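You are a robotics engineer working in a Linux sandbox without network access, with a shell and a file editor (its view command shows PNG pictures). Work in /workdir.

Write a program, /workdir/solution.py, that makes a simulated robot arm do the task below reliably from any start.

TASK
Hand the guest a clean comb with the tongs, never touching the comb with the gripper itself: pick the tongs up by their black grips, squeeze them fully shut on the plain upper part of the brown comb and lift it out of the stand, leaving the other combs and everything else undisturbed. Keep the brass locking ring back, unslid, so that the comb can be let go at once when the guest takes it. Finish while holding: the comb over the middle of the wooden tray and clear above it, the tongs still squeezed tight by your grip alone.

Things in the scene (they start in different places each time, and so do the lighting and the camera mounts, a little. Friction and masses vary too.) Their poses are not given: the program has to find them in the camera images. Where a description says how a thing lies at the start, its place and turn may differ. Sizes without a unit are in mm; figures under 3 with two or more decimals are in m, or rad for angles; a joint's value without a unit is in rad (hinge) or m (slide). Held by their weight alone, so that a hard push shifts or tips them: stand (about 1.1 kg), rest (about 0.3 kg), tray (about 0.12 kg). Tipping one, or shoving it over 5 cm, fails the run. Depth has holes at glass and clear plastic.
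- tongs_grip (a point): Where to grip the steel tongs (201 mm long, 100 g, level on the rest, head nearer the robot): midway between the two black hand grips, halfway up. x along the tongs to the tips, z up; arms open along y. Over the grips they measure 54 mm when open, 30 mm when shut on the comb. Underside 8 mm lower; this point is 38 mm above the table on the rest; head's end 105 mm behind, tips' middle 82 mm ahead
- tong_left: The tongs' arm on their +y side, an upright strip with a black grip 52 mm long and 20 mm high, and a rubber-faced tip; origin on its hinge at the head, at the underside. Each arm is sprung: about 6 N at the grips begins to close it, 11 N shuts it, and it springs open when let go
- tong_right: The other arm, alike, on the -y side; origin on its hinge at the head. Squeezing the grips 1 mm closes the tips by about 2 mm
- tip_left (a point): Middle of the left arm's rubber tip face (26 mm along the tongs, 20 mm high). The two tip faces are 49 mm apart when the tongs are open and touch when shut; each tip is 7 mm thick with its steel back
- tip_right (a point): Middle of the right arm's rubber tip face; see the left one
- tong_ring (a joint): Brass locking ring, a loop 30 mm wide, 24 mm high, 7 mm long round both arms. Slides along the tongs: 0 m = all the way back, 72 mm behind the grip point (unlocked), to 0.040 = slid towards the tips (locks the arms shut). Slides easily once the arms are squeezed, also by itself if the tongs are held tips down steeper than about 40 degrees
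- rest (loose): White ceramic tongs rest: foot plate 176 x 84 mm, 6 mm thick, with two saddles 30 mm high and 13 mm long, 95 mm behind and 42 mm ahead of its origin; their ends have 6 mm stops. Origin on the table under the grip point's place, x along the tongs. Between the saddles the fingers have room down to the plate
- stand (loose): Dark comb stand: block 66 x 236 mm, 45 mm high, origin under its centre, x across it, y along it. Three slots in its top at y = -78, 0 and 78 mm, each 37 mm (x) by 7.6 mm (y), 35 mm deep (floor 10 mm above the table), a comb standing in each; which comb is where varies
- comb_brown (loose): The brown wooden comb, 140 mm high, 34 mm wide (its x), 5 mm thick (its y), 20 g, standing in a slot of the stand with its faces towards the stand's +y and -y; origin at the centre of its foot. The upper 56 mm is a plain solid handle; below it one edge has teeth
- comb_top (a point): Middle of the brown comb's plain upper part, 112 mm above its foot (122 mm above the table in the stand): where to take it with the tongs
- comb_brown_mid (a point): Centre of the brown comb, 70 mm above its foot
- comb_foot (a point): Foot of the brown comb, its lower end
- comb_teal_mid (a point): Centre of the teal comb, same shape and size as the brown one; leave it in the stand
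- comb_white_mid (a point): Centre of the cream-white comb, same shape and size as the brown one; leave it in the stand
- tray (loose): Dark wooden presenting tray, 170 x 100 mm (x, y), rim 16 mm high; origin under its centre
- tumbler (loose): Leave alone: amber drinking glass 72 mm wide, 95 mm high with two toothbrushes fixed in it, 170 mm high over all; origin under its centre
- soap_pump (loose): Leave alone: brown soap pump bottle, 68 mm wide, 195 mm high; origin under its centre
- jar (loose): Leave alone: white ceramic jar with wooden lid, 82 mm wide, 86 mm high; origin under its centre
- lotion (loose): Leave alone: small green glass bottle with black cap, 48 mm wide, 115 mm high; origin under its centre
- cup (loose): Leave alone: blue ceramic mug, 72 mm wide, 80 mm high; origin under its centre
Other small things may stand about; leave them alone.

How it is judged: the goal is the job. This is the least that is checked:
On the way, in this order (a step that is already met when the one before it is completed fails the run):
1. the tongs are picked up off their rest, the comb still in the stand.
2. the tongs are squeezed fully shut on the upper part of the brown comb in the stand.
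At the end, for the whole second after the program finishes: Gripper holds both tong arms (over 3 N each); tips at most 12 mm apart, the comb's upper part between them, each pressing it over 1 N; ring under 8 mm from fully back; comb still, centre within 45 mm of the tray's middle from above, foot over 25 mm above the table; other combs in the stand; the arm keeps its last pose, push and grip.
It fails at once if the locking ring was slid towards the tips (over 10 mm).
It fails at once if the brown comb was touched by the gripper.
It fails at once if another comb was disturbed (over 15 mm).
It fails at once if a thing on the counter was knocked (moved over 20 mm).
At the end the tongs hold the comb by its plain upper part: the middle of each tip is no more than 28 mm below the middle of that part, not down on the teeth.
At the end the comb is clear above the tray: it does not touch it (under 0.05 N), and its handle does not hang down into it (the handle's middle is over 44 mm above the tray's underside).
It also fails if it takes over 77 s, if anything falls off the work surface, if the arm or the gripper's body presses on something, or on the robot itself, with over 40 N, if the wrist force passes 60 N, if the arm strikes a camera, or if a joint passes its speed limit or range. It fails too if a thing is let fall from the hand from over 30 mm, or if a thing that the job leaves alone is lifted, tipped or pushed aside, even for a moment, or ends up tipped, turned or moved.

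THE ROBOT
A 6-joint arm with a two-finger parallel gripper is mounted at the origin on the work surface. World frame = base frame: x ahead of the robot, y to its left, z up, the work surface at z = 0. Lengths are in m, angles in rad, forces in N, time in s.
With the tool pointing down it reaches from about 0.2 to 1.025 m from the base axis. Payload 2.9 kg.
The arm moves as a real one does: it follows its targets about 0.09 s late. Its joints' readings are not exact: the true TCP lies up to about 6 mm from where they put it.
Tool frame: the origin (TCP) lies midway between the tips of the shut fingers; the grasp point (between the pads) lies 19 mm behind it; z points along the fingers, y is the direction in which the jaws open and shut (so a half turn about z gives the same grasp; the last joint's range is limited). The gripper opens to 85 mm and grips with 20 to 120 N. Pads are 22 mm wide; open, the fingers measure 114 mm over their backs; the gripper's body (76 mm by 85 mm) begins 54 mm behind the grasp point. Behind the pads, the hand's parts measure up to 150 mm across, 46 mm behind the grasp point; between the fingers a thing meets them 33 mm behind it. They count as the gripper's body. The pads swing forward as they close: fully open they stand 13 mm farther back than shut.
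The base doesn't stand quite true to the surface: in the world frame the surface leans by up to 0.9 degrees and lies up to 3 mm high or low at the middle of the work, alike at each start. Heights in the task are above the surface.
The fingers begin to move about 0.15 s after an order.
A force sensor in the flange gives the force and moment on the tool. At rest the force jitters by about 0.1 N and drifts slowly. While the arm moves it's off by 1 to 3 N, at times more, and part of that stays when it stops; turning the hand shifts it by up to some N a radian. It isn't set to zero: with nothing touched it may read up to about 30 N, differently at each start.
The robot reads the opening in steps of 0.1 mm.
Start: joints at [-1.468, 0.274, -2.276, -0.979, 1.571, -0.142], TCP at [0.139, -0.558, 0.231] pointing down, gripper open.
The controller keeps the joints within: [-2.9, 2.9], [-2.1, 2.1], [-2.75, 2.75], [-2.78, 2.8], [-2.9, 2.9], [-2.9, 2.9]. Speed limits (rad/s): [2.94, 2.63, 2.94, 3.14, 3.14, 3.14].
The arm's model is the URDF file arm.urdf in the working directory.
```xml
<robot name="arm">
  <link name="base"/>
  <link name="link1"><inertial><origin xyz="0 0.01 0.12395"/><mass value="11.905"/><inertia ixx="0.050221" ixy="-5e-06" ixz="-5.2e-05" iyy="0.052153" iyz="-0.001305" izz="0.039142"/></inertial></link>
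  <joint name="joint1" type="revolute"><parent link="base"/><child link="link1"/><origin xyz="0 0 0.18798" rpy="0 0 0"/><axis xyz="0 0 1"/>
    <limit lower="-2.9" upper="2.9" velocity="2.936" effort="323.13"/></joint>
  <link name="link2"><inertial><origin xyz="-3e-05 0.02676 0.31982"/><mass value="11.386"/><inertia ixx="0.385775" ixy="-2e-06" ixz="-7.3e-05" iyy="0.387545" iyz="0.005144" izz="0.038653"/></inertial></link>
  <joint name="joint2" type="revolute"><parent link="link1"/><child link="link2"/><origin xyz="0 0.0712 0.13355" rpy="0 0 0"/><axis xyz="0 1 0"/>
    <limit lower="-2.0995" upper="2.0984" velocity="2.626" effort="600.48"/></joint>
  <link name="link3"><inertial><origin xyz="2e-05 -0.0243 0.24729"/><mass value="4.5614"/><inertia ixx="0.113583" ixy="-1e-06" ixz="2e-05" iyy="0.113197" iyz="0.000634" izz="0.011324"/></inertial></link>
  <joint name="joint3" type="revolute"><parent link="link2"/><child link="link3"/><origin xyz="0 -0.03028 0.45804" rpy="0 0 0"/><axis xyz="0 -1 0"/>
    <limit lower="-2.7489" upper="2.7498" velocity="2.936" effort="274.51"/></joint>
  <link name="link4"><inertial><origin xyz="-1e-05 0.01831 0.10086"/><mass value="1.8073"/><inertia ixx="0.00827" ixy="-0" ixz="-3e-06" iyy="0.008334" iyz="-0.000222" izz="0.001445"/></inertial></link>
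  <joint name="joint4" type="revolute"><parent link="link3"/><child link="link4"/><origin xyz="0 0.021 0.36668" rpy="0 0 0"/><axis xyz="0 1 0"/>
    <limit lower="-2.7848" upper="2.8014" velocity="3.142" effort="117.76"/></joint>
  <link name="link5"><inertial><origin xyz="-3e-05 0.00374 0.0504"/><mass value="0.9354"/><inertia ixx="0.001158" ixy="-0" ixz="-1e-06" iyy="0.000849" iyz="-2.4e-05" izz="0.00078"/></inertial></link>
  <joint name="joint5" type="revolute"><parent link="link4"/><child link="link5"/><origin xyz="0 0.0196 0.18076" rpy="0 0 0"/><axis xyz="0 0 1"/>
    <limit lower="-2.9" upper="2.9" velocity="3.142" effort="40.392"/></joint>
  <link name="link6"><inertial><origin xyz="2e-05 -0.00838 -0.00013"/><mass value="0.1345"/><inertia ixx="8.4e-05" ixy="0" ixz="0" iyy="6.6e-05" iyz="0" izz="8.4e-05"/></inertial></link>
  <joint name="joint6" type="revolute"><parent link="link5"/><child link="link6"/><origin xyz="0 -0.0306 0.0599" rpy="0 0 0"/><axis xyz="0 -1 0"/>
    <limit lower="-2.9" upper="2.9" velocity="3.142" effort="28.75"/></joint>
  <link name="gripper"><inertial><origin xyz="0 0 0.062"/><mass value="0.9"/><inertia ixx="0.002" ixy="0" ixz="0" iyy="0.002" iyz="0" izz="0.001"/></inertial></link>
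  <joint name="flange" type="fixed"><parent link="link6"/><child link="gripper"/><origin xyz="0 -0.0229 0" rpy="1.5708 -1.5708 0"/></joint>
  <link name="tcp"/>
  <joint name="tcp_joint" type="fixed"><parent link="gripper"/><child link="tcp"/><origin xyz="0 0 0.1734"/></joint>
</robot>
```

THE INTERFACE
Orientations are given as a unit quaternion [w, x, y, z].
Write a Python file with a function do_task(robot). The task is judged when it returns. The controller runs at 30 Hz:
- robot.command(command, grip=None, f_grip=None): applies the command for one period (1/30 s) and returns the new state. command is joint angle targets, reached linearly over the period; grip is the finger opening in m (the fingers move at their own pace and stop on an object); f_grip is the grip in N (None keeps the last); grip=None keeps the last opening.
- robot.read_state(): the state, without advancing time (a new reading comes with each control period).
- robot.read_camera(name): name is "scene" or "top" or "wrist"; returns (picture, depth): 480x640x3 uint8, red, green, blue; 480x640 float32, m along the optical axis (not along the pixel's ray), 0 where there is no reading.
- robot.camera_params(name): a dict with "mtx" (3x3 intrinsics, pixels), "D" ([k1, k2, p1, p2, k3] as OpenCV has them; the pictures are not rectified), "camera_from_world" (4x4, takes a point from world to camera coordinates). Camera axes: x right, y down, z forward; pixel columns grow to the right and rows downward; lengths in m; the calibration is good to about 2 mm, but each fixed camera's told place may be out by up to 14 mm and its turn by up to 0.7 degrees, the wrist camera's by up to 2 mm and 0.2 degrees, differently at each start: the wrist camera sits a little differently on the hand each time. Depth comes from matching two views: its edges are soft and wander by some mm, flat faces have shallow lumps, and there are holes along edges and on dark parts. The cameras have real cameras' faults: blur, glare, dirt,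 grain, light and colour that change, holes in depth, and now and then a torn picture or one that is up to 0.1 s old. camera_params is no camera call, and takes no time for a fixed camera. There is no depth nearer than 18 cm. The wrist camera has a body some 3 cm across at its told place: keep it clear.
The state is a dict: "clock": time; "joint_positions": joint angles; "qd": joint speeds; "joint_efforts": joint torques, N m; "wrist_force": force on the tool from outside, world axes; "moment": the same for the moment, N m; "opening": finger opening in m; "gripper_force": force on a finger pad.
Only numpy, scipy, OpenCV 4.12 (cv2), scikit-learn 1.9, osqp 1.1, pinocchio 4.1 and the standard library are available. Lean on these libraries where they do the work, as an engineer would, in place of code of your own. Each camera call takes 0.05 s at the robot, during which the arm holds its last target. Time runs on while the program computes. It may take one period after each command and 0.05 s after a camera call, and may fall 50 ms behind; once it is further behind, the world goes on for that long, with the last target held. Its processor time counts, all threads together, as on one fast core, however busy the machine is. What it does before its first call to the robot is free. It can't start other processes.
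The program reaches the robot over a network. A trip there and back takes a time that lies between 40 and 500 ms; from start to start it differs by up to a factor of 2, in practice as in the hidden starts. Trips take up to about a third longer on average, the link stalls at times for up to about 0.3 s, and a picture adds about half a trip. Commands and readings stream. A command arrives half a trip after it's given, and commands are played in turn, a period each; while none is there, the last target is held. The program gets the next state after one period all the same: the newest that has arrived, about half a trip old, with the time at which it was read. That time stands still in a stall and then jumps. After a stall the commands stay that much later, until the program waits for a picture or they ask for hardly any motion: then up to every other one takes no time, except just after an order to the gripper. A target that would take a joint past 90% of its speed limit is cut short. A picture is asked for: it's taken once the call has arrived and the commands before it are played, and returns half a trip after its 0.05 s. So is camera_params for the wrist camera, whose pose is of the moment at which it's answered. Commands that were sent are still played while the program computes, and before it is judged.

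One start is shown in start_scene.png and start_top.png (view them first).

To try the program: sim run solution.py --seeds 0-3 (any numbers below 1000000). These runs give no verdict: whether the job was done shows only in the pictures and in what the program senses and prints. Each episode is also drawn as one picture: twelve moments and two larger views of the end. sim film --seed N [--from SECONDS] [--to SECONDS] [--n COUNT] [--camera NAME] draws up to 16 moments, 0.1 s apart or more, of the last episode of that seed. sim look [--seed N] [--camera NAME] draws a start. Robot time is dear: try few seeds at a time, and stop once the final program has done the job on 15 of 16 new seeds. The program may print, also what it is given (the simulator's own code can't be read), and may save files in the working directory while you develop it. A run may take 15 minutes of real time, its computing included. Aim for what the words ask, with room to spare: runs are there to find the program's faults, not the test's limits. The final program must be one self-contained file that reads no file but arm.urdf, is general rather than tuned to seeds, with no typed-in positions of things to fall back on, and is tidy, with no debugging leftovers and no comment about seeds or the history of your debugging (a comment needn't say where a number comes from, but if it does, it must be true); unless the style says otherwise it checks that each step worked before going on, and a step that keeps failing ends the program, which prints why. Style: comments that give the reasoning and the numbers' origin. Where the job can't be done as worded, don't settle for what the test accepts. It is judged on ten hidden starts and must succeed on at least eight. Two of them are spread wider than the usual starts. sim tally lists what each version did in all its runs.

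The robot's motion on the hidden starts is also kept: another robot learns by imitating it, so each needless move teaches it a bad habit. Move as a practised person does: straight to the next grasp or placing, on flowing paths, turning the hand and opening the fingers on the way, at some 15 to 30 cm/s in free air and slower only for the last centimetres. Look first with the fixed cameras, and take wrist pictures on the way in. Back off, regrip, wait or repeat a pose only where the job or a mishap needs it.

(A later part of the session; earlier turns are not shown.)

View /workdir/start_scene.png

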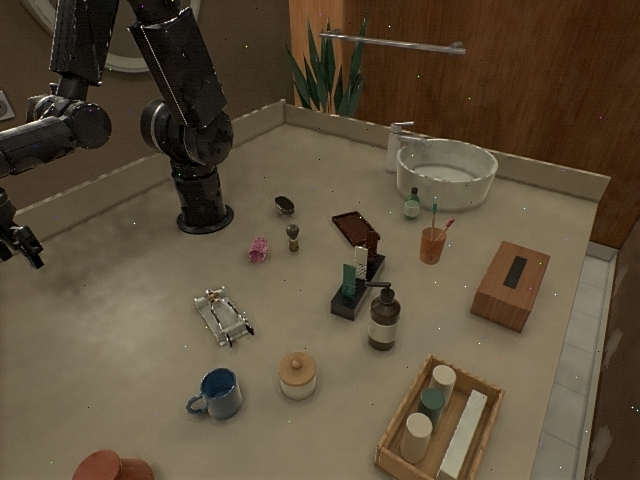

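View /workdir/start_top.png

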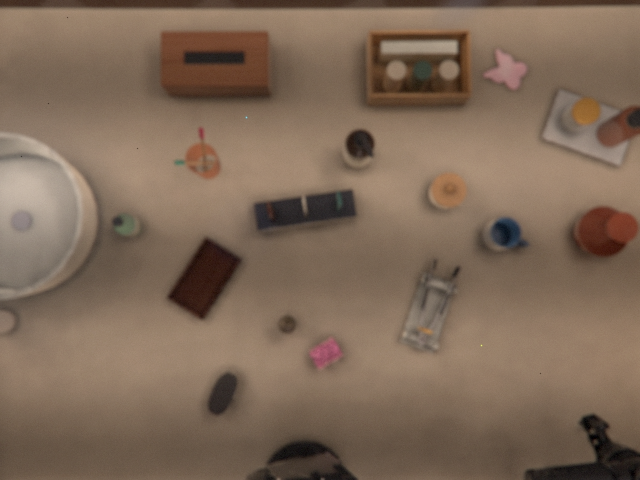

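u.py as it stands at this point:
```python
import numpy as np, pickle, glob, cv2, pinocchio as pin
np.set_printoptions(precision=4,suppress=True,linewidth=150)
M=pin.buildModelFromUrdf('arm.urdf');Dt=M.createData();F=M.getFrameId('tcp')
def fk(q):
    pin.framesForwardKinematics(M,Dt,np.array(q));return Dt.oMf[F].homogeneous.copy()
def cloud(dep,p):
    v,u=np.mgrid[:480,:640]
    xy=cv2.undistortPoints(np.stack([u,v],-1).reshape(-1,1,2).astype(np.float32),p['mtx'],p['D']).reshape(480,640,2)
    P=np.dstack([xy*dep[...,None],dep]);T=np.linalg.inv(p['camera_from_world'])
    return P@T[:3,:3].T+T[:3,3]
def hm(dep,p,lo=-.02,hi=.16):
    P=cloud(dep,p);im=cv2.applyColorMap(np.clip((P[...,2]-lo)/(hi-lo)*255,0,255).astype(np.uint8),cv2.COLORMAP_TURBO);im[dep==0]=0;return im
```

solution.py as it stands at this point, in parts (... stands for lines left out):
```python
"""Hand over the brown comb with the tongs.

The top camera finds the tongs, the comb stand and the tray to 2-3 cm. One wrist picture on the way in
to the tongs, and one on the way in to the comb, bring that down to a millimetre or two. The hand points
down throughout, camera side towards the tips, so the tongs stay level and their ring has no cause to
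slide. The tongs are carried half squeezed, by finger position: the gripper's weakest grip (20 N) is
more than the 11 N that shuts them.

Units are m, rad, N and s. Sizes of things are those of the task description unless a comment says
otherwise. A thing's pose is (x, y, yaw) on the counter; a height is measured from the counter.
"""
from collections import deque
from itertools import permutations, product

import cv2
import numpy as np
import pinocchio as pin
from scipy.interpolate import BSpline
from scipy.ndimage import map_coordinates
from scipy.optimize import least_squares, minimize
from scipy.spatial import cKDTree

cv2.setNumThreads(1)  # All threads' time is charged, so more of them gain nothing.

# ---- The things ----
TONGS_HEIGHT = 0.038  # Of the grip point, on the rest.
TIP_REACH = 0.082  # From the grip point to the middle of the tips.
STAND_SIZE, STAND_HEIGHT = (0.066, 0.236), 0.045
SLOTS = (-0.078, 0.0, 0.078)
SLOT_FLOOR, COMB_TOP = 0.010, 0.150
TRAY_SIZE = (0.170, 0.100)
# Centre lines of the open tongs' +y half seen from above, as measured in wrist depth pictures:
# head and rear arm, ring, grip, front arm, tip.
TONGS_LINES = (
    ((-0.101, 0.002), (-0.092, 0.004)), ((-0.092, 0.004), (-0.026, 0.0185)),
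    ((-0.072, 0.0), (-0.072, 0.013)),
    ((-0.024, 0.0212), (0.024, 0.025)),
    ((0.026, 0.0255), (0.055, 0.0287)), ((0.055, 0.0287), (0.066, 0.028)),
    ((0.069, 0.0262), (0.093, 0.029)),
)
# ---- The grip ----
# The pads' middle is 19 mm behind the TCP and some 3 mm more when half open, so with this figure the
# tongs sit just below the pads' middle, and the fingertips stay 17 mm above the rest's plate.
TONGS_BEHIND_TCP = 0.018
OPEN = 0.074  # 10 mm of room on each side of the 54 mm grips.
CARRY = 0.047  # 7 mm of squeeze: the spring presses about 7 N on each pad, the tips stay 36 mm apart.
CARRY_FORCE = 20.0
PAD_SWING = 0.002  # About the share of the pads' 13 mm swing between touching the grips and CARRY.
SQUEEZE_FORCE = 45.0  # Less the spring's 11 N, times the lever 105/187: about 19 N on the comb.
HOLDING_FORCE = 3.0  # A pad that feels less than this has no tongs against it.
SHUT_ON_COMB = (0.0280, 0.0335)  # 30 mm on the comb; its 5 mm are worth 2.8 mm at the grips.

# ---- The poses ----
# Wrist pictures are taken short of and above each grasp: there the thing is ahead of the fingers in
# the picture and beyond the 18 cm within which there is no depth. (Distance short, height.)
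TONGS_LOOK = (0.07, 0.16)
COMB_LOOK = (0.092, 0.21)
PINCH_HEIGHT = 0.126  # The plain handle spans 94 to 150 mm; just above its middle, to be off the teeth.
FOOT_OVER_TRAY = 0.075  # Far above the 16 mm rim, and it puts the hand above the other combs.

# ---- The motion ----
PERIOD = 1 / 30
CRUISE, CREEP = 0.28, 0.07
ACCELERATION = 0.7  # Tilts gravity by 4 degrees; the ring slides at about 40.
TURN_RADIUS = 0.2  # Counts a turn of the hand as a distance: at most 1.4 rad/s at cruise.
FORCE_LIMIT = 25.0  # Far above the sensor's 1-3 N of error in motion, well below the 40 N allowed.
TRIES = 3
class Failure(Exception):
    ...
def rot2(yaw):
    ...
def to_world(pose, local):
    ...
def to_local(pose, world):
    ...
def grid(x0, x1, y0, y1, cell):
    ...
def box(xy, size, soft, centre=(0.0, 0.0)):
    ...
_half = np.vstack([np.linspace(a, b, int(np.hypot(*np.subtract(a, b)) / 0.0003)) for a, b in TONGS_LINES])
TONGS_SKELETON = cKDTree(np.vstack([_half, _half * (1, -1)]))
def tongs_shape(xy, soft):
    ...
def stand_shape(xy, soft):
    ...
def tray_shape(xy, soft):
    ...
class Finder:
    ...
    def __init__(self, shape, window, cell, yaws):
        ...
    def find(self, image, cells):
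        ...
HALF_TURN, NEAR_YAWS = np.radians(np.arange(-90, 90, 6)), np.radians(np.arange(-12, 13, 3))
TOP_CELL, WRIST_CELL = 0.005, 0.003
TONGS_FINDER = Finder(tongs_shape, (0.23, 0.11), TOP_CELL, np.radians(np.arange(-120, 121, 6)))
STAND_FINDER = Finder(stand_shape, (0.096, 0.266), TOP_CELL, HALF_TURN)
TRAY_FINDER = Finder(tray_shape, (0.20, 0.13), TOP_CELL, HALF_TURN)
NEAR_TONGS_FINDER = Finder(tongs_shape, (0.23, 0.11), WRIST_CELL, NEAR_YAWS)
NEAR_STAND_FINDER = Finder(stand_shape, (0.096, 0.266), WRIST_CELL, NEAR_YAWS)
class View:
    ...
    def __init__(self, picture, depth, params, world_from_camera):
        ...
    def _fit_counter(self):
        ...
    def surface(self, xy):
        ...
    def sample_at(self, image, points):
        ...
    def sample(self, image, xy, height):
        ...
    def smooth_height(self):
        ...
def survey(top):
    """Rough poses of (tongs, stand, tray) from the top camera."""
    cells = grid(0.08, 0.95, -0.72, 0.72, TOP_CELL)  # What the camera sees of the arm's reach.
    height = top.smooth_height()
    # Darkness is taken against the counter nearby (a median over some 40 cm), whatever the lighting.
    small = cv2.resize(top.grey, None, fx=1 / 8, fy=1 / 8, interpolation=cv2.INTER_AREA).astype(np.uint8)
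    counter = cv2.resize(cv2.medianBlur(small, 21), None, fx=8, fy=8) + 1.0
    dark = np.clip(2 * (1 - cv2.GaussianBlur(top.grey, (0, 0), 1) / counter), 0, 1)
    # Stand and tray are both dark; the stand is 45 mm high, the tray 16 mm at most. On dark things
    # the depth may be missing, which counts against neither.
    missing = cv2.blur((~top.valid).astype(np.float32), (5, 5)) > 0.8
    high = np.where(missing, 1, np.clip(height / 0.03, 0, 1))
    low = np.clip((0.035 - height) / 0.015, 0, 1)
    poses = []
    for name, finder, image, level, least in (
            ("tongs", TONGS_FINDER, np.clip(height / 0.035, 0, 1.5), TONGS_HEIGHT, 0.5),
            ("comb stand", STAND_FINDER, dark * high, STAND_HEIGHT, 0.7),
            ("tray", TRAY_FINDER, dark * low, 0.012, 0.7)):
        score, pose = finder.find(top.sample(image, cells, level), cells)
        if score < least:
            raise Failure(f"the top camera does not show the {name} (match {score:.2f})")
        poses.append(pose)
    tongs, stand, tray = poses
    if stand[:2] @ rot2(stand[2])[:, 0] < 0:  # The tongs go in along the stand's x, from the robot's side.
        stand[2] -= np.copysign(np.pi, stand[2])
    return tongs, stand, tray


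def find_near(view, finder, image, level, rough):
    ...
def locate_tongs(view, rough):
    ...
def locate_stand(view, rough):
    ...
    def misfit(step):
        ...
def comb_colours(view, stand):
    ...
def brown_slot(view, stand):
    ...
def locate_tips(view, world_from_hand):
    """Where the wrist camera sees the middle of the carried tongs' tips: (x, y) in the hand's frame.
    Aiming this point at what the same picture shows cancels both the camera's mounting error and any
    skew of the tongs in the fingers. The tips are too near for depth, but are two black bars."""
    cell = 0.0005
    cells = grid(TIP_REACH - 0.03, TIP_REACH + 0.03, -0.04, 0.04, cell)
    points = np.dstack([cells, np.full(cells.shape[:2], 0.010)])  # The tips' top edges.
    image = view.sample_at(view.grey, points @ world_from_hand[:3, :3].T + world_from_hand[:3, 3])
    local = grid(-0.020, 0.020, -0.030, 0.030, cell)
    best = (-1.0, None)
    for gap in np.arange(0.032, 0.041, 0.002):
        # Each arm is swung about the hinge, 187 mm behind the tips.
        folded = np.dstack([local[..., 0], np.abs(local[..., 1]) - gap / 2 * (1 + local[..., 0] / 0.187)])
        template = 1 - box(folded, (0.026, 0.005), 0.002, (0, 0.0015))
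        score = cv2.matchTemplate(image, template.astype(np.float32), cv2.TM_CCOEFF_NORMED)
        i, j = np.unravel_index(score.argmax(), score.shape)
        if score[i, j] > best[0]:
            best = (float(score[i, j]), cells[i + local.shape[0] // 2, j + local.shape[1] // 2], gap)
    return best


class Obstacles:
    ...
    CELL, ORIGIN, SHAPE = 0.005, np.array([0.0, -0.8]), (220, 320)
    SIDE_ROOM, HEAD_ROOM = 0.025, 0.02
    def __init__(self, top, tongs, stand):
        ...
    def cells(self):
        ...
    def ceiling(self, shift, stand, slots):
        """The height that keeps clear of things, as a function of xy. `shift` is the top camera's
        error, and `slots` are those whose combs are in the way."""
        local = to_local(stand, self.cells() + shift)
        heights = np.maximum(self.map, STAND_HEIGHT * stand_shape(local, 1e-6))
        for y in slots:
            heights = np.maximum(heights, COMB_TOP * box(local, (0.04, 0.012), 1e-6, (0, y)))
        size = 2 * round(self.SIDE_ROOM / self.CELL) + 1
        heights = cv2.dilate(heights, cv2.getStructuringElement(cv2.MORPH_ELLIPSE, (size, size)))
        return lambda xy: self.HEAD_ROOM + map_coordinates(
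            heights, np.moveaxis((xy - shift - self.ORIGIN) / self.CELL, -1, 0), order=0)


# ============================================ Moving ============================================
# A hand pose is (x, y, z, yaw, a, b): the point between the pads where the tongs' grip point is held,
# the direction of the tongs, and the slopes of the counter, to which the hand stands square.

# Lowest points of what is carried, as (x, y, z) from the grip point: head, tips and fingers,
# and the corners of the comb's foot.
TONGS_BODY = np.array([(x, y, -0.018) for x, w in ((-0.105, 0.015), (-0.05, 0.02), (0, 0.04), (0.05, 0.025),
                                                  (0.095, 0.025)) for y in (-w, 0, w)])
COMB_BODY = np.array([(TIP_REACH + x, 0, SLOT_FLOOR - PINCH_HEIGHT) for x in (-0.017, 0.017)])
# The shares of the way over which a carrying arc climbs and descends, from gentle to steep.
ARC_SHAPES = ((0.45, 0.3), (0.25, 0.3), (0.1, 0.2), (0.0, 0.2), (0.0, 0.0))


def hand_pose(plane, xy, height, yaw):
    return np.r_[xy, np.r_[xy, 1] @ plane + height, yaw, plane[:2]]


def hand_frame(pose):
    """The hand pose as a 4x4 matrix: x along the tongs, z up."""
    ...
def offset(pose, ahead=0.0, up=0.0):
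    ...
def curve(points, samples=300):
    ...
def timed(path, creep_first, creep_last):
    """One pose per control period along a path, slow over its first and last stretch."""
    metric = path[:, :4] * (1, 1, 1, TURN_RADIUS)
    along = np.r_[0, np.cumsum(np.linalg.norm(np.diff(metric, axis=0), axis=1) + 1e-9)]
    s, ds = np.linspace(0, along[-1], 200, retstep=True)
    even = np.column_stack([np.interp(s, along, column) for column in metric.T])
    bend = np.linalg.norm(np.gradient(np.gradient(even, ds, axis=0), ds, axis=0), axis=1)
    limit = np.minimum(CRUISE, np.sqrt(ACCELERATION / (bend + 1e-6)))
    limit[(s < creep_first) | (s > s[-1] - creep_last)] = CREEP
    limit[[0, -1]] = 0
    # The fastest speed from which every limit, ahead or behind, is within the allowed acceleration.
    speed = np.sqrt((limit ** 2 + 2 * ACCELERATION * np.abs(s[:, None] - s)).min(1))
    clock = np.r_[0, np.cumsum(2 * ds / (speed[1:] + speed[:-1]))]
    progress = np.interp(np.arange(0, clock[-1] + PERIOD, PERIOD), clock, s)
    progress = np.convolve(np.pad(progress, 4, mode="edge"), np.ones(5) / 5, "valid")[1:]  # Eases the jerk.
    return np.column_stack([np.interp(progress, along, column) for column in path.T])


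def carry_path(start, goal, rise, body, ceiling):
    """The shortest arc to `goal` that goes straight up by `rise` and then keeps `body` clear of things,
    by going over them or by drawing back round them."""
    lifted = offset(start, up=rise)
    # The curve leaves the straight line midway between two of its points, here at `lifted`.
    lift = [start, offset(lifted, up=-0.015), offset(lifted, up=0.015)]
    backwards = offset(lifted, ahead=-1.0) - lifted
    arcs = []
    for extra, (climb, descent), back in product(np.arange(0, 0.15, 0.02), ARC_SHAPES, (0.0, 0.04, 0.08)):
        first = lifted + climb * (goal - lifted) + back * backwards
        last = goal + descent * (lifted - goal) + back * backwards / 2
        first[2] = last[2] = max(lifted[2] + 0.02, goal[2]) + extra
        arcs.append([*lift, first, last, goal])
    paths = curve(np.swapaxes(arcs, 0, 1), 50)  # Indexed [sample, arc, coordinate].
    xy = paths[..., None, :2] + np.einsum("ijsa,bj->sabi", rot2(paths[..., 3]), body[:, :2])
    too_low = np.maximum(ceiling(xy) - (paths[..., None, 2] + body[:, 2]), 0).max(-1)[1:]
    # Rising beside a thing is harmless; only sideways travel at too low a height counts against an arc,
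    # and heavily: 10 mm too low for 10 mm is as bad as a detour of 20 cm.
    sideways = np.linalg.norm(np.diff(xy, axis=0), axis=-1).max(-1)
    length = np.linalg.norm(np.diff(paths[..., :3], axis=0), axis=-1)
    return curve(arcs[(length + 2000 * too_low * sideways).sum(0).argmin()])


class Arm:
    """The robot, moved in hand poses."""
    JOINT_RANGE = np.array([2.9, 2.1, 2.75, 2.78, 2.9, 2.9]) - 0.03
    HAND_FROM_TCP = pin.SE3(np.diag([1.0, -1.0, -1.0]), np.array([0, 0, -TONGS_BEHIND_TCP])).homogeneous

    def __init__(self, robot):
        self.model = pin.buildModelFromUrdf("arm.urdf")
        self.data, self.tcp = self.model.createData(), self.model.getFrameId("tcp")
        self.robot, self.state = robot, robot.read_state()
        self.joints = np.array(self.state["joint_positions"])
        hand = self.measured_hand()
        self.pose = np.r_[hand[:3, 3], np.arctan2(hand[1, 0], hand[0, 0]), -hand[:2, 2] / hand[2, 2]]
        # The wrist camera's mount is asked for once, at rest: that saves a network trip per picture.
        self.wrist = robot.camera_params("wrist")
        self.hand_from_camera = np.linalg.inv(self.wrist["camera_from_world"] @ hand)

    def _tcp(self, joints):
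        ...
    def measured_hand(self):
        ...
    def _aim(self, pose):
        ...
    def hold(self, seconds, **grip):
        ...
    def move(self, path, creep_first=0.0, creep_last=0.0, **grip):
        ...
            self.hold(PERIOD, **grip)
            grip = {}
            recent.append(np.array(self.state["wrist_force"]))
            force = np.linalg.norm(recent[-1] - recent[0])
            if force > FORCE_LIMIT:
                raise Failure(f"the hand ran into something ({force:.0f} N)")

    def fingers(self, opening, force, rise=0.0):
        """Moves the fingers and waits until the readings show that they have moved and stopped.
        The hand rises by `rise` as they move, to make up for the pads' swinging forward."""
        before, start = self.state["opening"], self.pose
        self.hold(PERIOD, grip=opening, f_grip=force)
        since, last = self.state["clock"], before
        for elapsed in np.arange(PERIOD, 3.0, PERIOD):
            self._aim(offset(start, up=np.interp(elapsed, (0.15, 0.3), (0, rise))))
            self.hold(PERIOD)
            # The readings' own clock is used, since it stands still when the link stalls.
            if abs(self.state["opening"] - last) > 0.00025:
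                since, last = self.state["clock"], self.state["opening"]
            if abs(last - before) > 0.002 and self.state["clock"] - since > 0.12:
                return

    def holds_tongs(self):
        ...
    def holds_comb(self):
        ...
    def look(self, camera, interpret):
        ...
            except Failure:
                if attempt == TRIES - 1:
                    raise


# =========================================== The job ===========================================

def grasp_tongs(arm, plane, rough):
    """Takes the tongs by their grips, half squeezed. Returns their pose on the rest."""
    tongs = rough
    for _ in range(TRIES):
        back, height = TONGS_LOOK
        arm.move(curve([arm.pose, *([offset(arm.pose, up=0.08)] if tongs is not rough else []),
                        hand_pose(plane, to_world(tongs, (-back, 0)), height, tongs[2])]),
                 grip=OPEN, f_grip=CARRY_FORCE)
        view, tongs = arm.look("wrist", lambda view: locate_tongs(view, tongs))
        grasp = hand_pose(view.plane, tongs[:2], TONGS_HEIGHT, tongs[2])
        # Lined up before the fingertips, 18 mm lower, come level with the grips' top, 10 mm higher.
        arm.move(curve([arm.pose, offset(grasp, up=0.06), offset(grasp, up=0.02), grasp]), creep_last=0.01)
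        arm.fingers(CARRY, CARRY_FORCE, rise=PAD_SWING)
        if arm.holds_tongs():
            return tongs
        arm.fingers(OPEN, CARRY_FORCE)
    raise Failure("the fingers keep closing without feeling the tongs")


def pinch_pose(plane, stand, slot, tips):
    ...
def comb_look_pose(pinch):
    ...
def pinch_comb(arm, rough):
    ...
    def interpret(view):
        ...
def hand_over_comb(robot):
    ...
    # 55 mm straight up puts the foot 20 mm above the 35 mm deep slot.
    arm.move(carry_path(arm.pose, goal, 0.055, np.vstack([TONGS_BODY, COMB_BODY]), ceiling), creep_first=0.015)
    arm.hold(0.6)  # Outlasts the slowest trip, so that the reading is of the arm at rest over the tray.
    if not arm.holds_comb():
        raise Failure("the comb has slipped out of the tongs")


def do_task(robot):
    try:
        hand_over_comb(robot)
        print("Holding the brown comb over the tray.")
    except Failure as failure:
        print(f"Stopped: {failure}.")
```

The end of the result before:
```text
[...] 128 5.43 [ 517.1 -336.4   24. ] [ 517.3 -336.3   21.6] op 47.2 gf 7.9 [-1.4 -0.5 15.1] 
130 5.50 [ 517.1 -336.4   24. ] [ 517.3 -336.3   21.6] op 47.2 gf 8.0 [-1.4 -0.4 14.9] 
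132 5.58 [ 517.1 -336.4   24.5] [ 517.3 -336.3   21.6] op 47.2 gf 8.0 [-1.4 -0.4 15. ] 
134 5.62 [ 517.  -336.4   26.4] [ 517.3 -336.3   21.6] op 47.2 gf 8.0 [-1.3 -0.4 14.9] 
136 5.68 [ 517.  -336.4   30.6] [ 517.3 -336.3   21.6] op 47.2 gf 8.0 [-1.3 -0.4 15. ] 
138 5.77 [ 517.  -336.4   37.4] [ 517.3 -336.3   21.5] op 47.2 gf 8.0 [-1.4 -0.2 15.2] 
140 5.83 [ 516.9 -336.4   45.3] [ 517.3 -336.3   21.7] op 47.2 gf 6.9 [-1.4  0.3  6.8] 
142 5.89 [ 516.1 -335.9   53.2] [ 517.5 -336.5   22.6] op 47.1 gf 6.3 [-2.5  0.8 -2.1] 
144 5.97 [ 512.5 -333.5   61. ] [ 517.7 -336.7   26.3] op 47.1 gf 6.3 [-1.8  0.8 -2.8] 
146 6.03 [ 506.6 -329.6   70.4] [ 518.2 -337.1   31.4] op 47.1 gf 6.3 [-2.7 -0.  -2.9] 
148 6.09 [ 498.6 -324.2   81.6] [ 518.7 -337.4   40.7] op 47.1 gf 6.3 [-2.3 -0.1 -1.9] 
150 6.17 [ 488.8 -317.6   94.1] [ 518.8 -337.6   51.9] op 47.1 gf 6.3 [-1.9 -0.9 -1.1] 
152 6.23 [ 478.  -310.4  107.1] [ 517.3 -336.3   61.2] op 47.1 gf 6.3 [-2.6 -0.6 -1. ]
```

```bash
cd /workdir; for s in $(seq 100 135); do sim look --seed $s --camera top; done | awk '{print $2}' > l.txt; python3 -c "
import cv2,numpy as np
I=[cv2.resize(cv2.imread(f.strip())[120:480,100:540],None,fx=.7,fy=.7) for f in open('l.txt')]
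for i in I: cv2.circle(i,(int(205*.7),int((478-120)*.7)),int(.45*433*.7),(0,255,0))
cv2.imwrite('m.png',np.vstack([np.hstack(I[i:i+6]) for i in range(0,36,6)]))"
```

View /workdir/m.png

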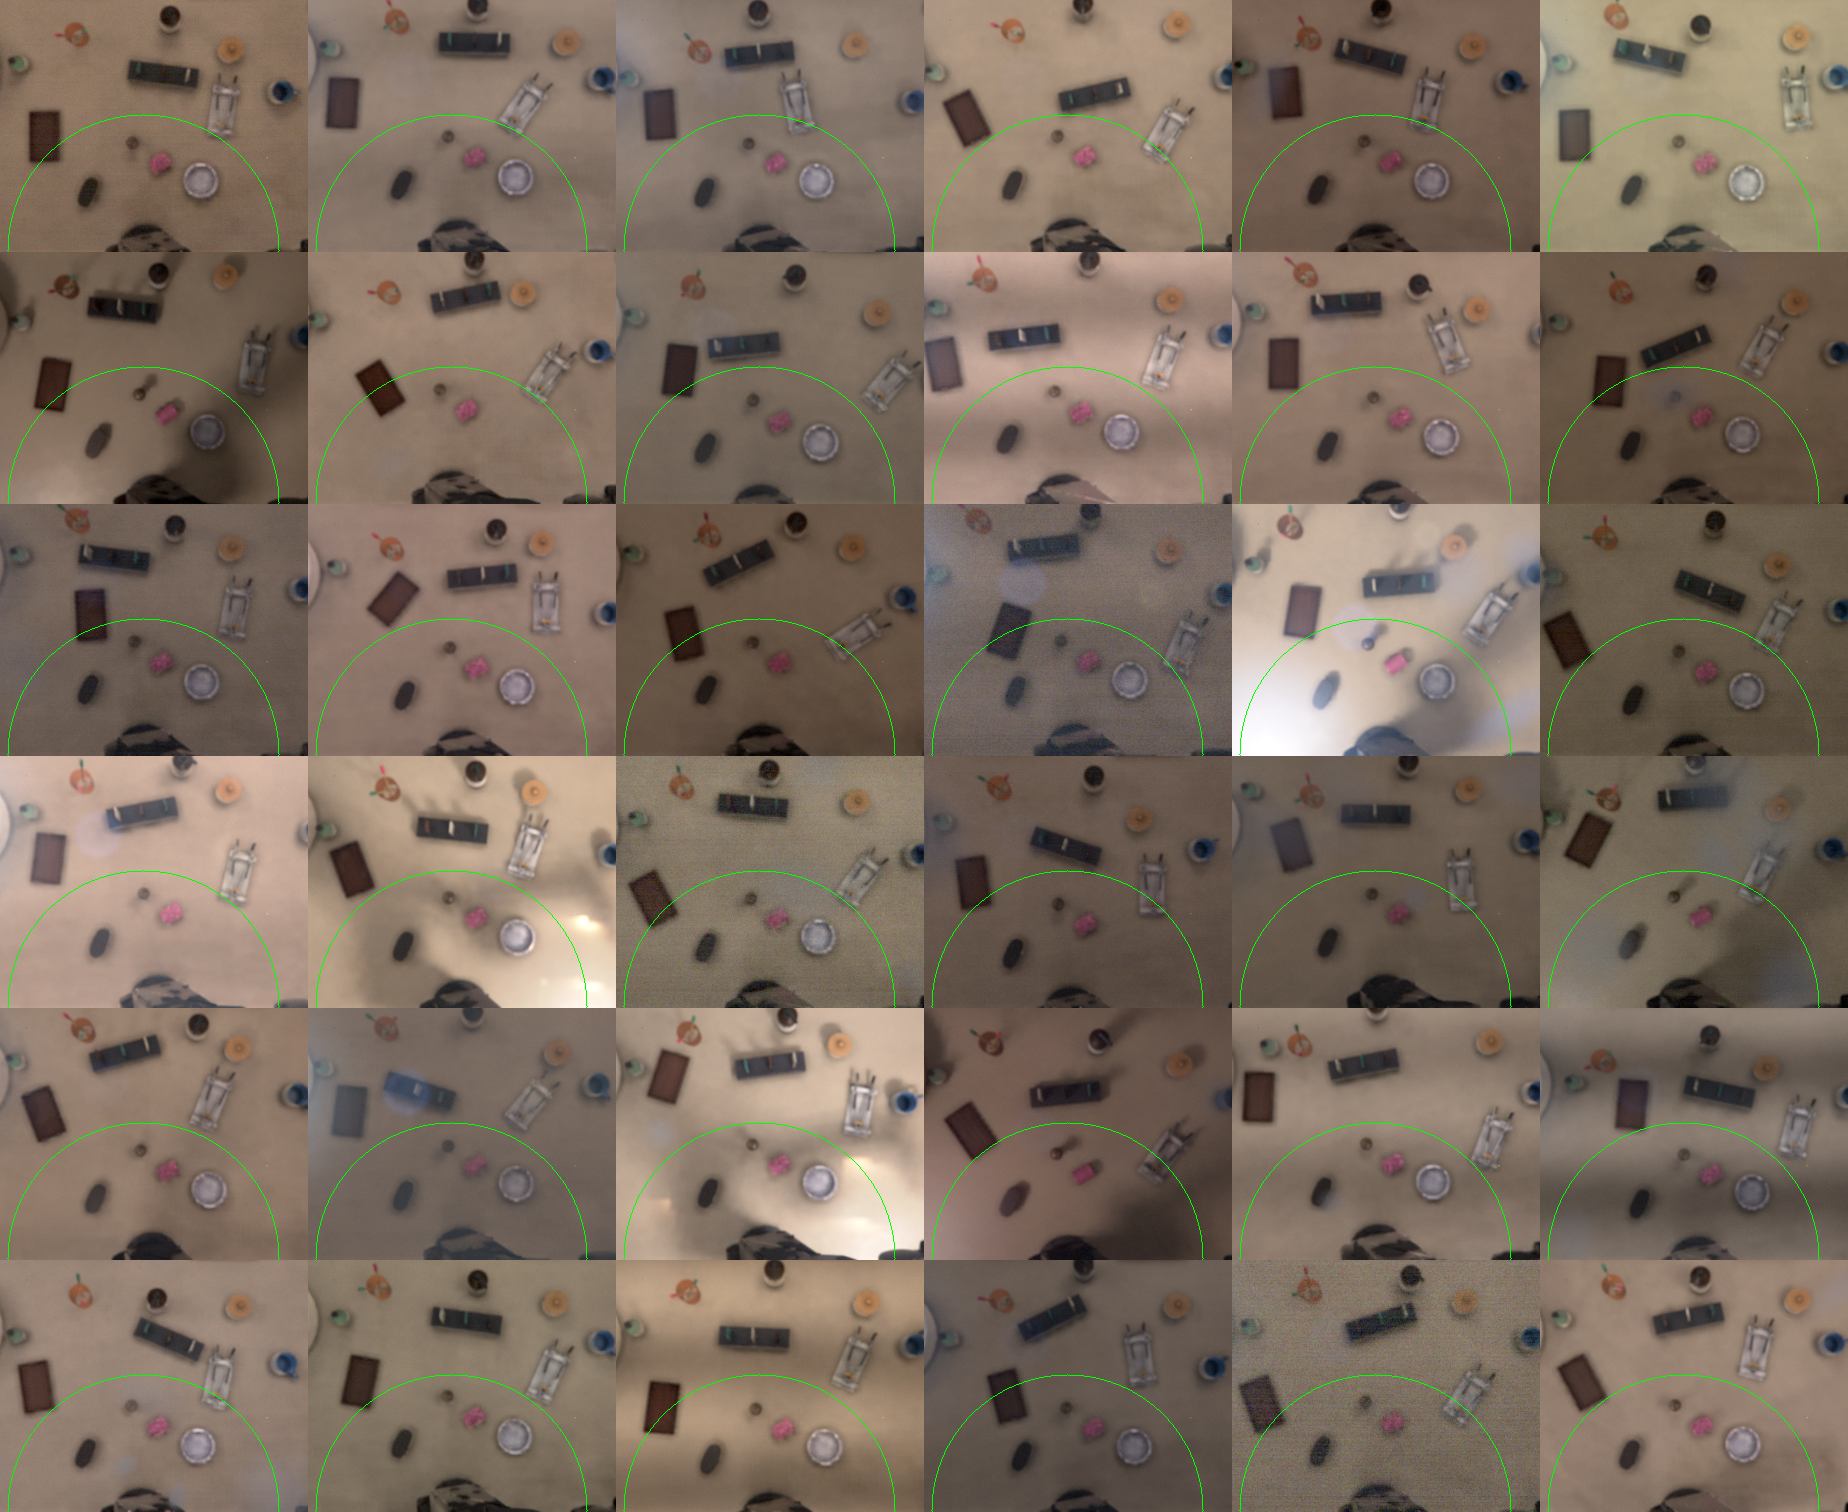

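```bash
cd /workdir; python3 - <<'E'
s=open('solution.py').read()
def rep(a,b):
    global s
    assert s.count(a)==1,a
    s=s.replace(a,b)
def between(a,b,new):
    global s
    i=s.index(a);j=s.index(b,i);s=s[:i]+new+s[j:]
between("The top camera finds","Units are",'''The top camera finds the tongs, the comb stand and the tray to 2-3 cm. One wrist picture on the way in
to the tongs, and one on the way in to the comb, bring that down to a millimetre or two. The hand points
down, camera side towards the tips, so the tongs are level and their ring has no cause to slide; only
near the base, where the elbow cannot fold any further, are the tips dipped a little. The tongs are
carried half squeezed, by finger position: the gripper's weakest grip (20 N) is more than the 11 N that
shuts them.

''')
rep("TRIES = 3\n",'''MAX_PITCH = np.radians(20)  # Half the slope at which the ring slides by itself.
# How far the elbow may fold. Its range ends at 2.75; poses are planned with more in hand than a path
# between them needs, and that leaves room for the arm's overshoot.
FOLD_OF_POSES, FOLD_OF_PATHS = 2.66, 2.69
TRIES = 3
''')
between("# A hand pose is","# Lowest points",'''# A hand pose is (x, y, z, yaw, pitch, a, b): the point between the pads where the tongs' grip point is
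# held, the tongs' direction, how far their tips dip, and the counter's slopes, from which level is taken.

''')
between("def hand_pose","def curve",'''def hand_pose(plane, xy, height, yaw, pitch=0.0):
    return np.r_[xy, np.r_[xy, 1] @ plane + height, yaw, pitch, plane[:2]]


def hand_frame(pose):
    """The hand pose as a 4x4 matrix: x along the tongs, z up the fingers."""
    up = np.array([-pose[5], -pose[6], 1.0])
    up /= np.linalg.norm(up)
    left = np.cross(up, [np.cos(pose[3]), np.sin(pose[3]), 0])
    left /= np.linalg.norm(left)
    level = np.column_stack([np.cross(left, up), left, up])
    return pin.SE3(level @ pin.rpy.rpyToMatrix(0, pose[4], 0), pose[:3].copy()).homogeneous


def offset(pose, ahead=0.0, left=0.0, up=0.0):
    """The pose shifted along the hand's own axes."""
    return np.r_[(hand_frame(pose) @ (ahead, left, up, 1))[:3], pose[3:]]


def raised(pose, rise):
    """The pose shifted straight away from the counter, whatever the hand's pitch."""
    return np.r_[pose[:3] + rise * np.r_[-pose[5:], 1], pose[3:]]


def elbow_fold(poses):
    """|joint 3| for an array of hand poses, in closed form so that whole paths can be screened.
    The lengths are sums of arm.urdf's joint origins."""
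    x, y, z, yaw, pitch = np.moveaxis(np.asarray(poses)[..., :5], -1, 0)
    to_wrist, last_link, side, shoulder, upper, lower = 0.2269 - TONGS_BEHIND_TCP, 0.2407, 0.0815, 0.3215, 0.458, 0.3667
    x, y = x + to_wrist * np.sin(pitch) * np.cos(yaw), y + to_wrist * np.sin(pitch) * np.sin(yaw)
    out = np.sqrt(x * x + y * y - side ** 2)  # The arm's plane passes `side` beside the base axis.
    heading = np.arctan2(y, x) - np.arctan2(side, out)
    # The link from joint 4 to the wrist lies in that plane, square to the hand's axis.
    dip = np.arctan(np.tan(pitch) * np.cos(yaw - heading))
    span = np.hypot(out - last_link * np.cos(dip), z + to_wrist * np.cos(pitch) + last_link * np.sin(dip) - shoulder)
    return np.arccos(np.clip((span ** 2 - upper ** 2 - lower ** 2) / (2 * upper * lower), -1, 1))


def least_pitch(poses_at):
    """The smallest dip of the tips that brings all of poses_at(pitch) within reach. Dipping them leans
    the wrist away from the base and so opens the elbow: 10 degrees gain about 5 cm."""
    pitches = np.linspace(0, MAX_PITCH, 11)
    return next((p for p in pitches if elbow_fold(poses_at(p)).max() < FOLD_OF_POSES), MAX_PITCH)


''')
rep("path[:, :4] * (1, 1, 1, TURN_RADIUS)","path[:, :5] * (1, 1, 1, TURN_RADIUS, TURN_RADIUS)")
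between("def carry_path","class Arm",'''def carry_path(start, goal, rise, body, ceiling):
    """The shortest arc to `goal` that goes straight up by `rise` and then keeps `body` clear of things,
    by going over or round them, and stays within the arm's reach."""
    lifted = raised(start, rise)
    # The curve leaves the straight line midway between two of its points, here at `lifted`.
    lift = [start, raised(lifted, -0.015), raised(lifted, 0.015)]
    backwards = np.r_[-rot2(start[3])[:, 0], np.zeros(5)]
    arcs = []
    for extra, (climb, descent), back in product(np.arange(0, 0.15, 0.02), ARC_SHAPES, (0, 0.04, 0.08, -0.04)):
        first = lifted + climb * (goal - lifted) + back * backwards
        last = goal + descent * (lifted - goal) + back * backwards / 2
        first[2] = last[2] = max(lifted[2] + 0.02, goal[2]) + extra
        first[4] = last[4] = goal[4]
        arcs.append([*lift, first, last, goal])
    paths = curve(np.swapaxes(arcs, 0, 1), 50)  # Indexed [sample, arc, coordinate].
    cos, sin = np.cos(paths[..., 4:5]), np.sin(paths[..., 4:5])
    ahead, z = body[:, 0] * cos + body[:, 2] * sin, paths[..., 2:3] + body[:, 2] * cos - body[:, 0] * sin
    cos, sin = np.cos(paths[..., 3:4]), np.sin(paths[..., 3:4])
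    xy = paths[..., None, :2] + np.stack([ahead * cos - body[:, 1] * sin, ahead * sin + body[:, 1] * cos], -1)
    # Rising beside a thing is harmless; only sideways travel at too low a height counts against an arc,
    # and heavily: 10 mm too low for 10 mm is as bad as a detour of 20 cm.
    too_low = np.maximum(ceiling(xy) - z, 0).max(-1)[1:]
    sideways = np.linalg.norm(np.diff(xy, axis=0), axis=-1).max(-1)
    length = np.linalg.norm(np.diff(paths[..., :3], axis=0), axis=-1)
    overfolded = np.maximum(elbow_fold(paths).max(0) - FOLD_OF_PATHS, 0)
    return curve(arcs[((length + 2000 * too_low * sideways).sum(0) + 100 * overfolded).argmin()])


''')
rep("np.arctan2(hand[1, 0], hand[0, 0]), -hand","np.arctan2(hand[1, 0], hand[0, 0]), 0, -hand")
rep("[2.9, 2.1, 2.75, 2.78, 2.9, 2.9]) - 0.03","[2.9, 2.1, 2.75, 2.78, 2.9, 2.9]) - 0.025")
between("    def fingers(","            # The readings' own",'''    def fingers(self, opening, force):
        """Moves the fingers and waits until the readings show that they have moved and stopped."""
        before = self.state["opening"]
        self.hold(PERIOD, grip=opening, f_grip=force)
        since, last = self.state["clock"], before
        for _ in range(round(3.0 / PERIOD)):
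            self.hold(PERIOD)
''')
rep("PAD_SWING = 0.002  # About the share of the pads' 13 mm swing between touching the grips and CARRY.\n","")
between("# Wrist pictures are taken","PINCH_HEIGHT",'''# Wrist pictures are taken short of and above each grasp: there the thing is ahead of the fingers in
# the picture and beyond the 18 cm within which there is no depth.
TONGS_LOOK = dict(ahead=-0.07, up=0.122)
COMB_LOOK = dict(ahead=-0.092, up=0.084)
''')
between("def grasp_tongs","def do_task",'''def tongs_approach(plane, tongs, pitch):
    """The path's points from where the wrist camera looks at the tongs down to the grasp. The hand is
    lined up before the fingertips, 18 mm below its pose, come level with the grips' top, 10 mm above."""
    grasp = hand_pose(plane, tongs[:2], TONGS_HEIGHT, tongs[2])
    look = offset(hand_pose(plane, tongs[:2], TONGS_HEIGHT, tongs[2], pitch), **TONGS_LOOK)
    return [look, raised(grasp, 0.06), raised(grasp, 0.02), grasp]


def tips_at(plane, xy, height, yaw, pitch, tips):
    """The hand pose that puts `tips`, an (x, y) in the hand's frame, at the given place."""
    return offset(hand_pose(plane, xy, height, yaw, pitch), ahead=-tips[0], left=-tips[1])


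def comb_approach(plane, stand, slot, pitch, tips=NOMINAL_TIPS):
    """The path's points from where the wrist camera looks at the stand to the tips round a comb's handle.
    The hand is lined up 45 mm short, when the tips' ends are still 15 mm from the comb's edge."""
    pinch = tips_at(plane, to_world(stand, (0, SLOTS[slot])), PINCH_HEIGHT, stand[2], pitch, tips)
    return [offset(pinch, **COMB_LOOK), offset(pinch, ahead=-0.06, up=0.025), offset(pinch, ahead=-0.03, up=0.005), pinch]


def offer_pose(plane, tray, pitch, tips=NOMINAL_TIPS):
    """The comb over the tray's middle, held out away from the robot."""
    height = FOOT_OVER_TRAY + PINCH_HEIGHT - SLOT_FLOOR
    pose = tips_at(plane, tray, height, np.arctan2(tray[1], tray[0]), pitch, tips)
    # Should the greatest pitch not be enough for a tray close to the base, height opens the elbow too.
    while elbow_fold(pose) > FOLD_OF_PATHS:
        pose = raised(pose, 0.01)
    return pose


def comb_pitch(plane, stand, slot, tray):
    """One pitch for all the work with the comb, so that it stays as upright as it stood."""
    def poses_at(pitch):
        approach = comb_approach(plane, stand, slot, pitch)
        height = FOOT_OVER_TRAY + PINCH_HEIGHT - SLOT_FLOOR
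        offer = tips_at(plane, tray, height, np.arctan2(tray[1], tray[0]), pitch, NOMINAL_TIPS)
        return np.vstack([curve(approach, 10), np.linspace(raised(approach[-1], COMB_RISE), offer, 10)])
    return least_pitch(poses_at)


def grasp_tongs(arm, tongs):
    """Takes the tongs by their grips, half squeezed, given their rough pose. Returns their true one."""
    plane, way_in = BASE_PLANE, [arm.pose]
    for _ in range(TRIES):
        pitch = least_pitch(lambda p: curve([*way_in, tongs_approach(plane, tongs, p)[0]], 10))
        arm.move(curve([*way_in, tongs_approach(plane, tongs, pitch)[0]]), grip=OPEN, f_grip=CARRY_FORCE)
        view, tongs = arm.look("wrist", lambda view: locate_tongs(view, tongs))
        plane = view.plane
        arm.move(curve([arm.pose, *tongs_approach(plane, tongs, pitch)[1:]]), creep_last=0.01)
        arm.fingers(CARRY, CARRY_FORCE)
        if arm.holds_tongs():
            return tongs
        arm.fingers(OPEN, CARRY_FORCE)
        way_in = [arm.pose, raised(arm.pose, 0.08)]
    raise Failure("the fingers keep closing without feeling the tongs")


def pinch_comb(arm, rough, tray):
    """From the pose that looks at the stand, shuts the tongs on the brown comb.
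    Returns the counter's plane, the stand's pose, the slot, and the tips' place in the hand."""
    def interpret(view):
        stand = locate_stand(view, rough)
        slot, margin = brown_slot(view, stand)
        print("DBG stand", stand, stand - rough, slot, margin)
        if margin < 0.15:
            raise Failure("the brown comb cannot be told from the others")
        return stand, slot

    for attempt in range(TRIES):
        view, (stand, slot) = arm.look("wrist", interpret)
        if not arm.holds_tongs():
            raise Failure("the tongs have slipped out of the fingers")
        tips = locate_tips(view, arm.measured_hand())
        pitch = max(arm.pose[4], comb_pitch(view.plane, stand, slot, tray))
        print("DBG pitch", np.degrees(arm.pose[4]), np.degrees(pitch))
        approach = comb_approach(view.plane, stand, slot, pitch, tips)
        # If the top camera took another comb for the brown one, the hand crosses over above the combs.
        same_slot = abs(to_local(stand, arm.pose[:2])[1] - SLOTS[slot]) < SLOTS[2] / 2
        arm.move(curve([arm.pose, *(approach[1:] if same_slot else approach)]), creep_last=0.01)
        arm.fingers(0.0, SQUEEZE_FORCE)
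        if arm.holds_comb():
            return view.plane, stand, slot, tips
        missed = arm.state["opening"]
        arm.fingers(CARRY, CARRY_FORCE)
        if attempt < TRIES - 1:
            arm.move(curve(approach[::-1]))
    raise Failure(f"the tongs do not shut on the comb (grips {missed * 1000:.1f} mm apart)")


def hand_over_comb(robot):
    arm = Arm(robot)
    top, (rough_tongs, rough_stand, rough_tray) = arm.look("top", survey)
    obstacles = Obstacles(top, rough_tongs, rough_stand)
    likely_slot, _ = brown_slot(top, rough_stand)  # Only decides where to look from.

    tongs = grasp_tongs(arm, rough_tongs)

    # The top camera's error is nearly the same shift everywhere, so each close look corrects the rest.
    shift = tongs[:2] - rough_tongs[:2]
    stand, tray = rough_stand + np.r_[shift, 0], rough_tray[:2] + shift
    look = comb_approach(BASE_PLANE, stand, likely_slot, comb_pitch(BASE_PLANE, stand, likely_slot, tray))[0]
    ceiling = obstacles.ceiling(shift, stand, SLOTS)
    arm.move(carry_path(arm.pose, look, TONGS_RISE, TONGS_BODY, ceiling), creep_first=0.005)

    plane, stand, slot, tips = pinch_comb(arm, stand, tray)

    shift = stand[:2] - rough_stand[:2]
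    pitch = arm.pose[4]
    offer = offer_pose(plane, rough_tray[:2] + shift, pitch, tips)
    # The comb hangs plumb from the tips, however they dip.
    foot = np.r_[tips, 0] + COMB_FOOT @ pin.rpy.rpyToMatrix(0, pitch, 0)
    ceiling = obstacles.ceiling(shift, stand, np.delete(SLOTS, slot))
    arm.move(carry_path(arm.pose, offer, COMB_RISE, np.vstack([TONGS_BODY, foot]), ceiling), creep_first=0.015)
    arm.hold(0.7)  # Outlasts a slow trip, so that the reading is of the arm over the tray.
    if not arm.holds_comb():
        raise Failure("the comb has slipped out of the tongs")


''')
between("# Lowest points","# The shares",'''# The lowest points of what is carried: the tongs' outline, at the level of the fingertips, from the grip
# point; and the corners of the comb's foot, from the tips.
TONGS_BODY = np.array([(x, y, -TONGS_BEHIND_TCP)
                       for x, w in ((-0.105, 0.015), (-0.05, 0.02), (0, 0.04), (0.05, 0.025), (0.095, 0.025))
                       for y in (-w, 0, w)])
COMB_FOOT = np.array([(x, 0, SLOT_FLOOR - PINCH_HEIGHT) for x in (-0.017, 0.017)])
''')
rep("FOOT_OVER_TRAY = ","""TONGS_RISE = 0.025  # Straight up before going on: well clear of the saddles' 6 mm stops.
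COMB_RISE = 0.055  # Likewise: the foot 20 mm above the 35 mm deep slot.
BASE_PLANE = np.zeros(3)  # z = 0 is within about 1 cm of the counter: good enough for poses in free air.
FOOT_OVER_TRAY = """)
rep("STAND_SIZE, STAND_H","NOMINAL_TIPS = np.array([TIP_REACH, 0.0])\nSTAND_SIZE, STAND_H")
rep('''local.shape[1] // 2], gap)
    return best
''','''local.shape[1] // 2])
    print("DBG tips", best)
    # Against a dark thing on the counter the bars do not show. The tongs' own size is then still good
    # to about 3 mm, and the open tips leave 15 mm on each side of the comb.
    return best[1] if best[0] > 0.55 else NOMINAL_TIPS
''')
rep('("tongs", TONGS_FINDER, np.clip(height / 0.035, 0, 1.5), TONGS_HEIGHT, 0.5)','("tongs", TONGS_FINDER, np.clip(height / 0.035, 0, 1.5), TONGS_HEIGHT, 0.55)')
rep("STAND_HEIGHT, 0.7)","STAND_HEIGHT, 0.55)")
rep("0.012, 0.7)","0.012, 0.65)")
open('solution.py','w').write(s)
E
cat > t7.py <<'E'
# kinematic check of the whole plan over random layouts, wider than those seen
from u import *
import solution as S
rng=np.random.default_rng(0)
class Rb:
    def read_state(s): return dict(joint_positions=np.array([-1.468,0.274,-2.276,-0.979,1.571,-0.142]),wrist_force=np.zeros(3))
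    def camera_params(s,n): return dict(camera_from_world=np.eye(4))
    def command(s,q,**k): s.Q.append(q);return s.read_state()
im,p=pickle.load(open('data/s8.pkl','rb'))['top'];v=S.View(*im,p,np.linalg.inv(p['camera_from_world']))
o=S.Obstacles(v,np.zeros(3),np.zeros(3));o.map[:]=0
z=np.zeros(3);out=[];bad=0
pol=lambda r,a:np.array([r*np.cos(a),r*np.sin(a)])
for k in range(200):
    a=rng.uniform(-.85,-.25);tg=np.r_[pol(rng.uniform(.46,.68),a),rng.uniform(-1.1,.5)]
    st=np.r_[pol(rng.uniform(.46,.72),rng.uniform(-.2,.25)),rng.uniform(-.8,.8)];tr=pol(rng.uniform(.39,.7),rng.uniform(.3,.85));sl=rng.integers(3)
    r=Rb();r.Q=[];A=S.Arm(r);stage=0
    try:
        p0=S.least_pitch(lambda p:S.curve([A.pose,S.tongs_approach(z,tg,p)[0]],10));ap=S.tongs_approach(z,tg,p0)
        A.move(S.curve([A.pose,ap[0]]));stage=1;A.move(S.curve(ap));stage=2
        p=S.comb_pitch(z,st,sl,tr);ap=S.comb_approach(z,st,sl,p)
        A.move(S.carry_path(A.pose,ap[0],.025,S.TONGS_BODY,o.ceiling(z[:2],st,S.SLOTS)));stage=3;A.move(S.curve(ap));stage=4
        foot=np.r_[.082,0,0]+S.COMB_FOOT@pin.rpy.rpyToMatrix(0,p,0)
        A.move(S.carry_path(A.pose,S.offer_pose(z,tr,p),.055,np.vstack([S.TONGS_BODY,foot]),o.ceiling(z[:2],st,np.delete(S.SLOTS,sl))))
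        Q=np.array(r.Q);out.append([np.degrees(p0),np.degrees(p),-Q[:,2].min(),(abs(np.diff(Q,axis=0))*30).max(),abs(np.diff(Q,2,axis=0)*900).max(),len(Q)/30,abs(S.elbow_fold(A.pose)+Q[-1,2])])
    except S.Failure as e: print(stage,e,tg,st,sl,tr,np.degrees(p))
print(np.percentile(out,[0,25,50,75,95,100],axis=0))
E
OMP_NUM_THREADS=1 python3 t7.py
```

```text
[[ 0.      0.      2.4264  0.6434  2.8716  8.1667  0.    ]
 [ 0.      1.5     2.635   0.9707  4.0784  8.9333  0.    ]
 [ 0.     10.      2.6466  1.1676  4.717   9.2667  0.    ]
 [ 4.     16.      2.6568  1.4068  5.4377  9.4417  0.0001]
 [10.     20.      2.6787  1.8469  6.9246  9.8683  0.0001]
 [12.     20.      2.6998  2.0854 10.467  10.5     0.0001]]
```

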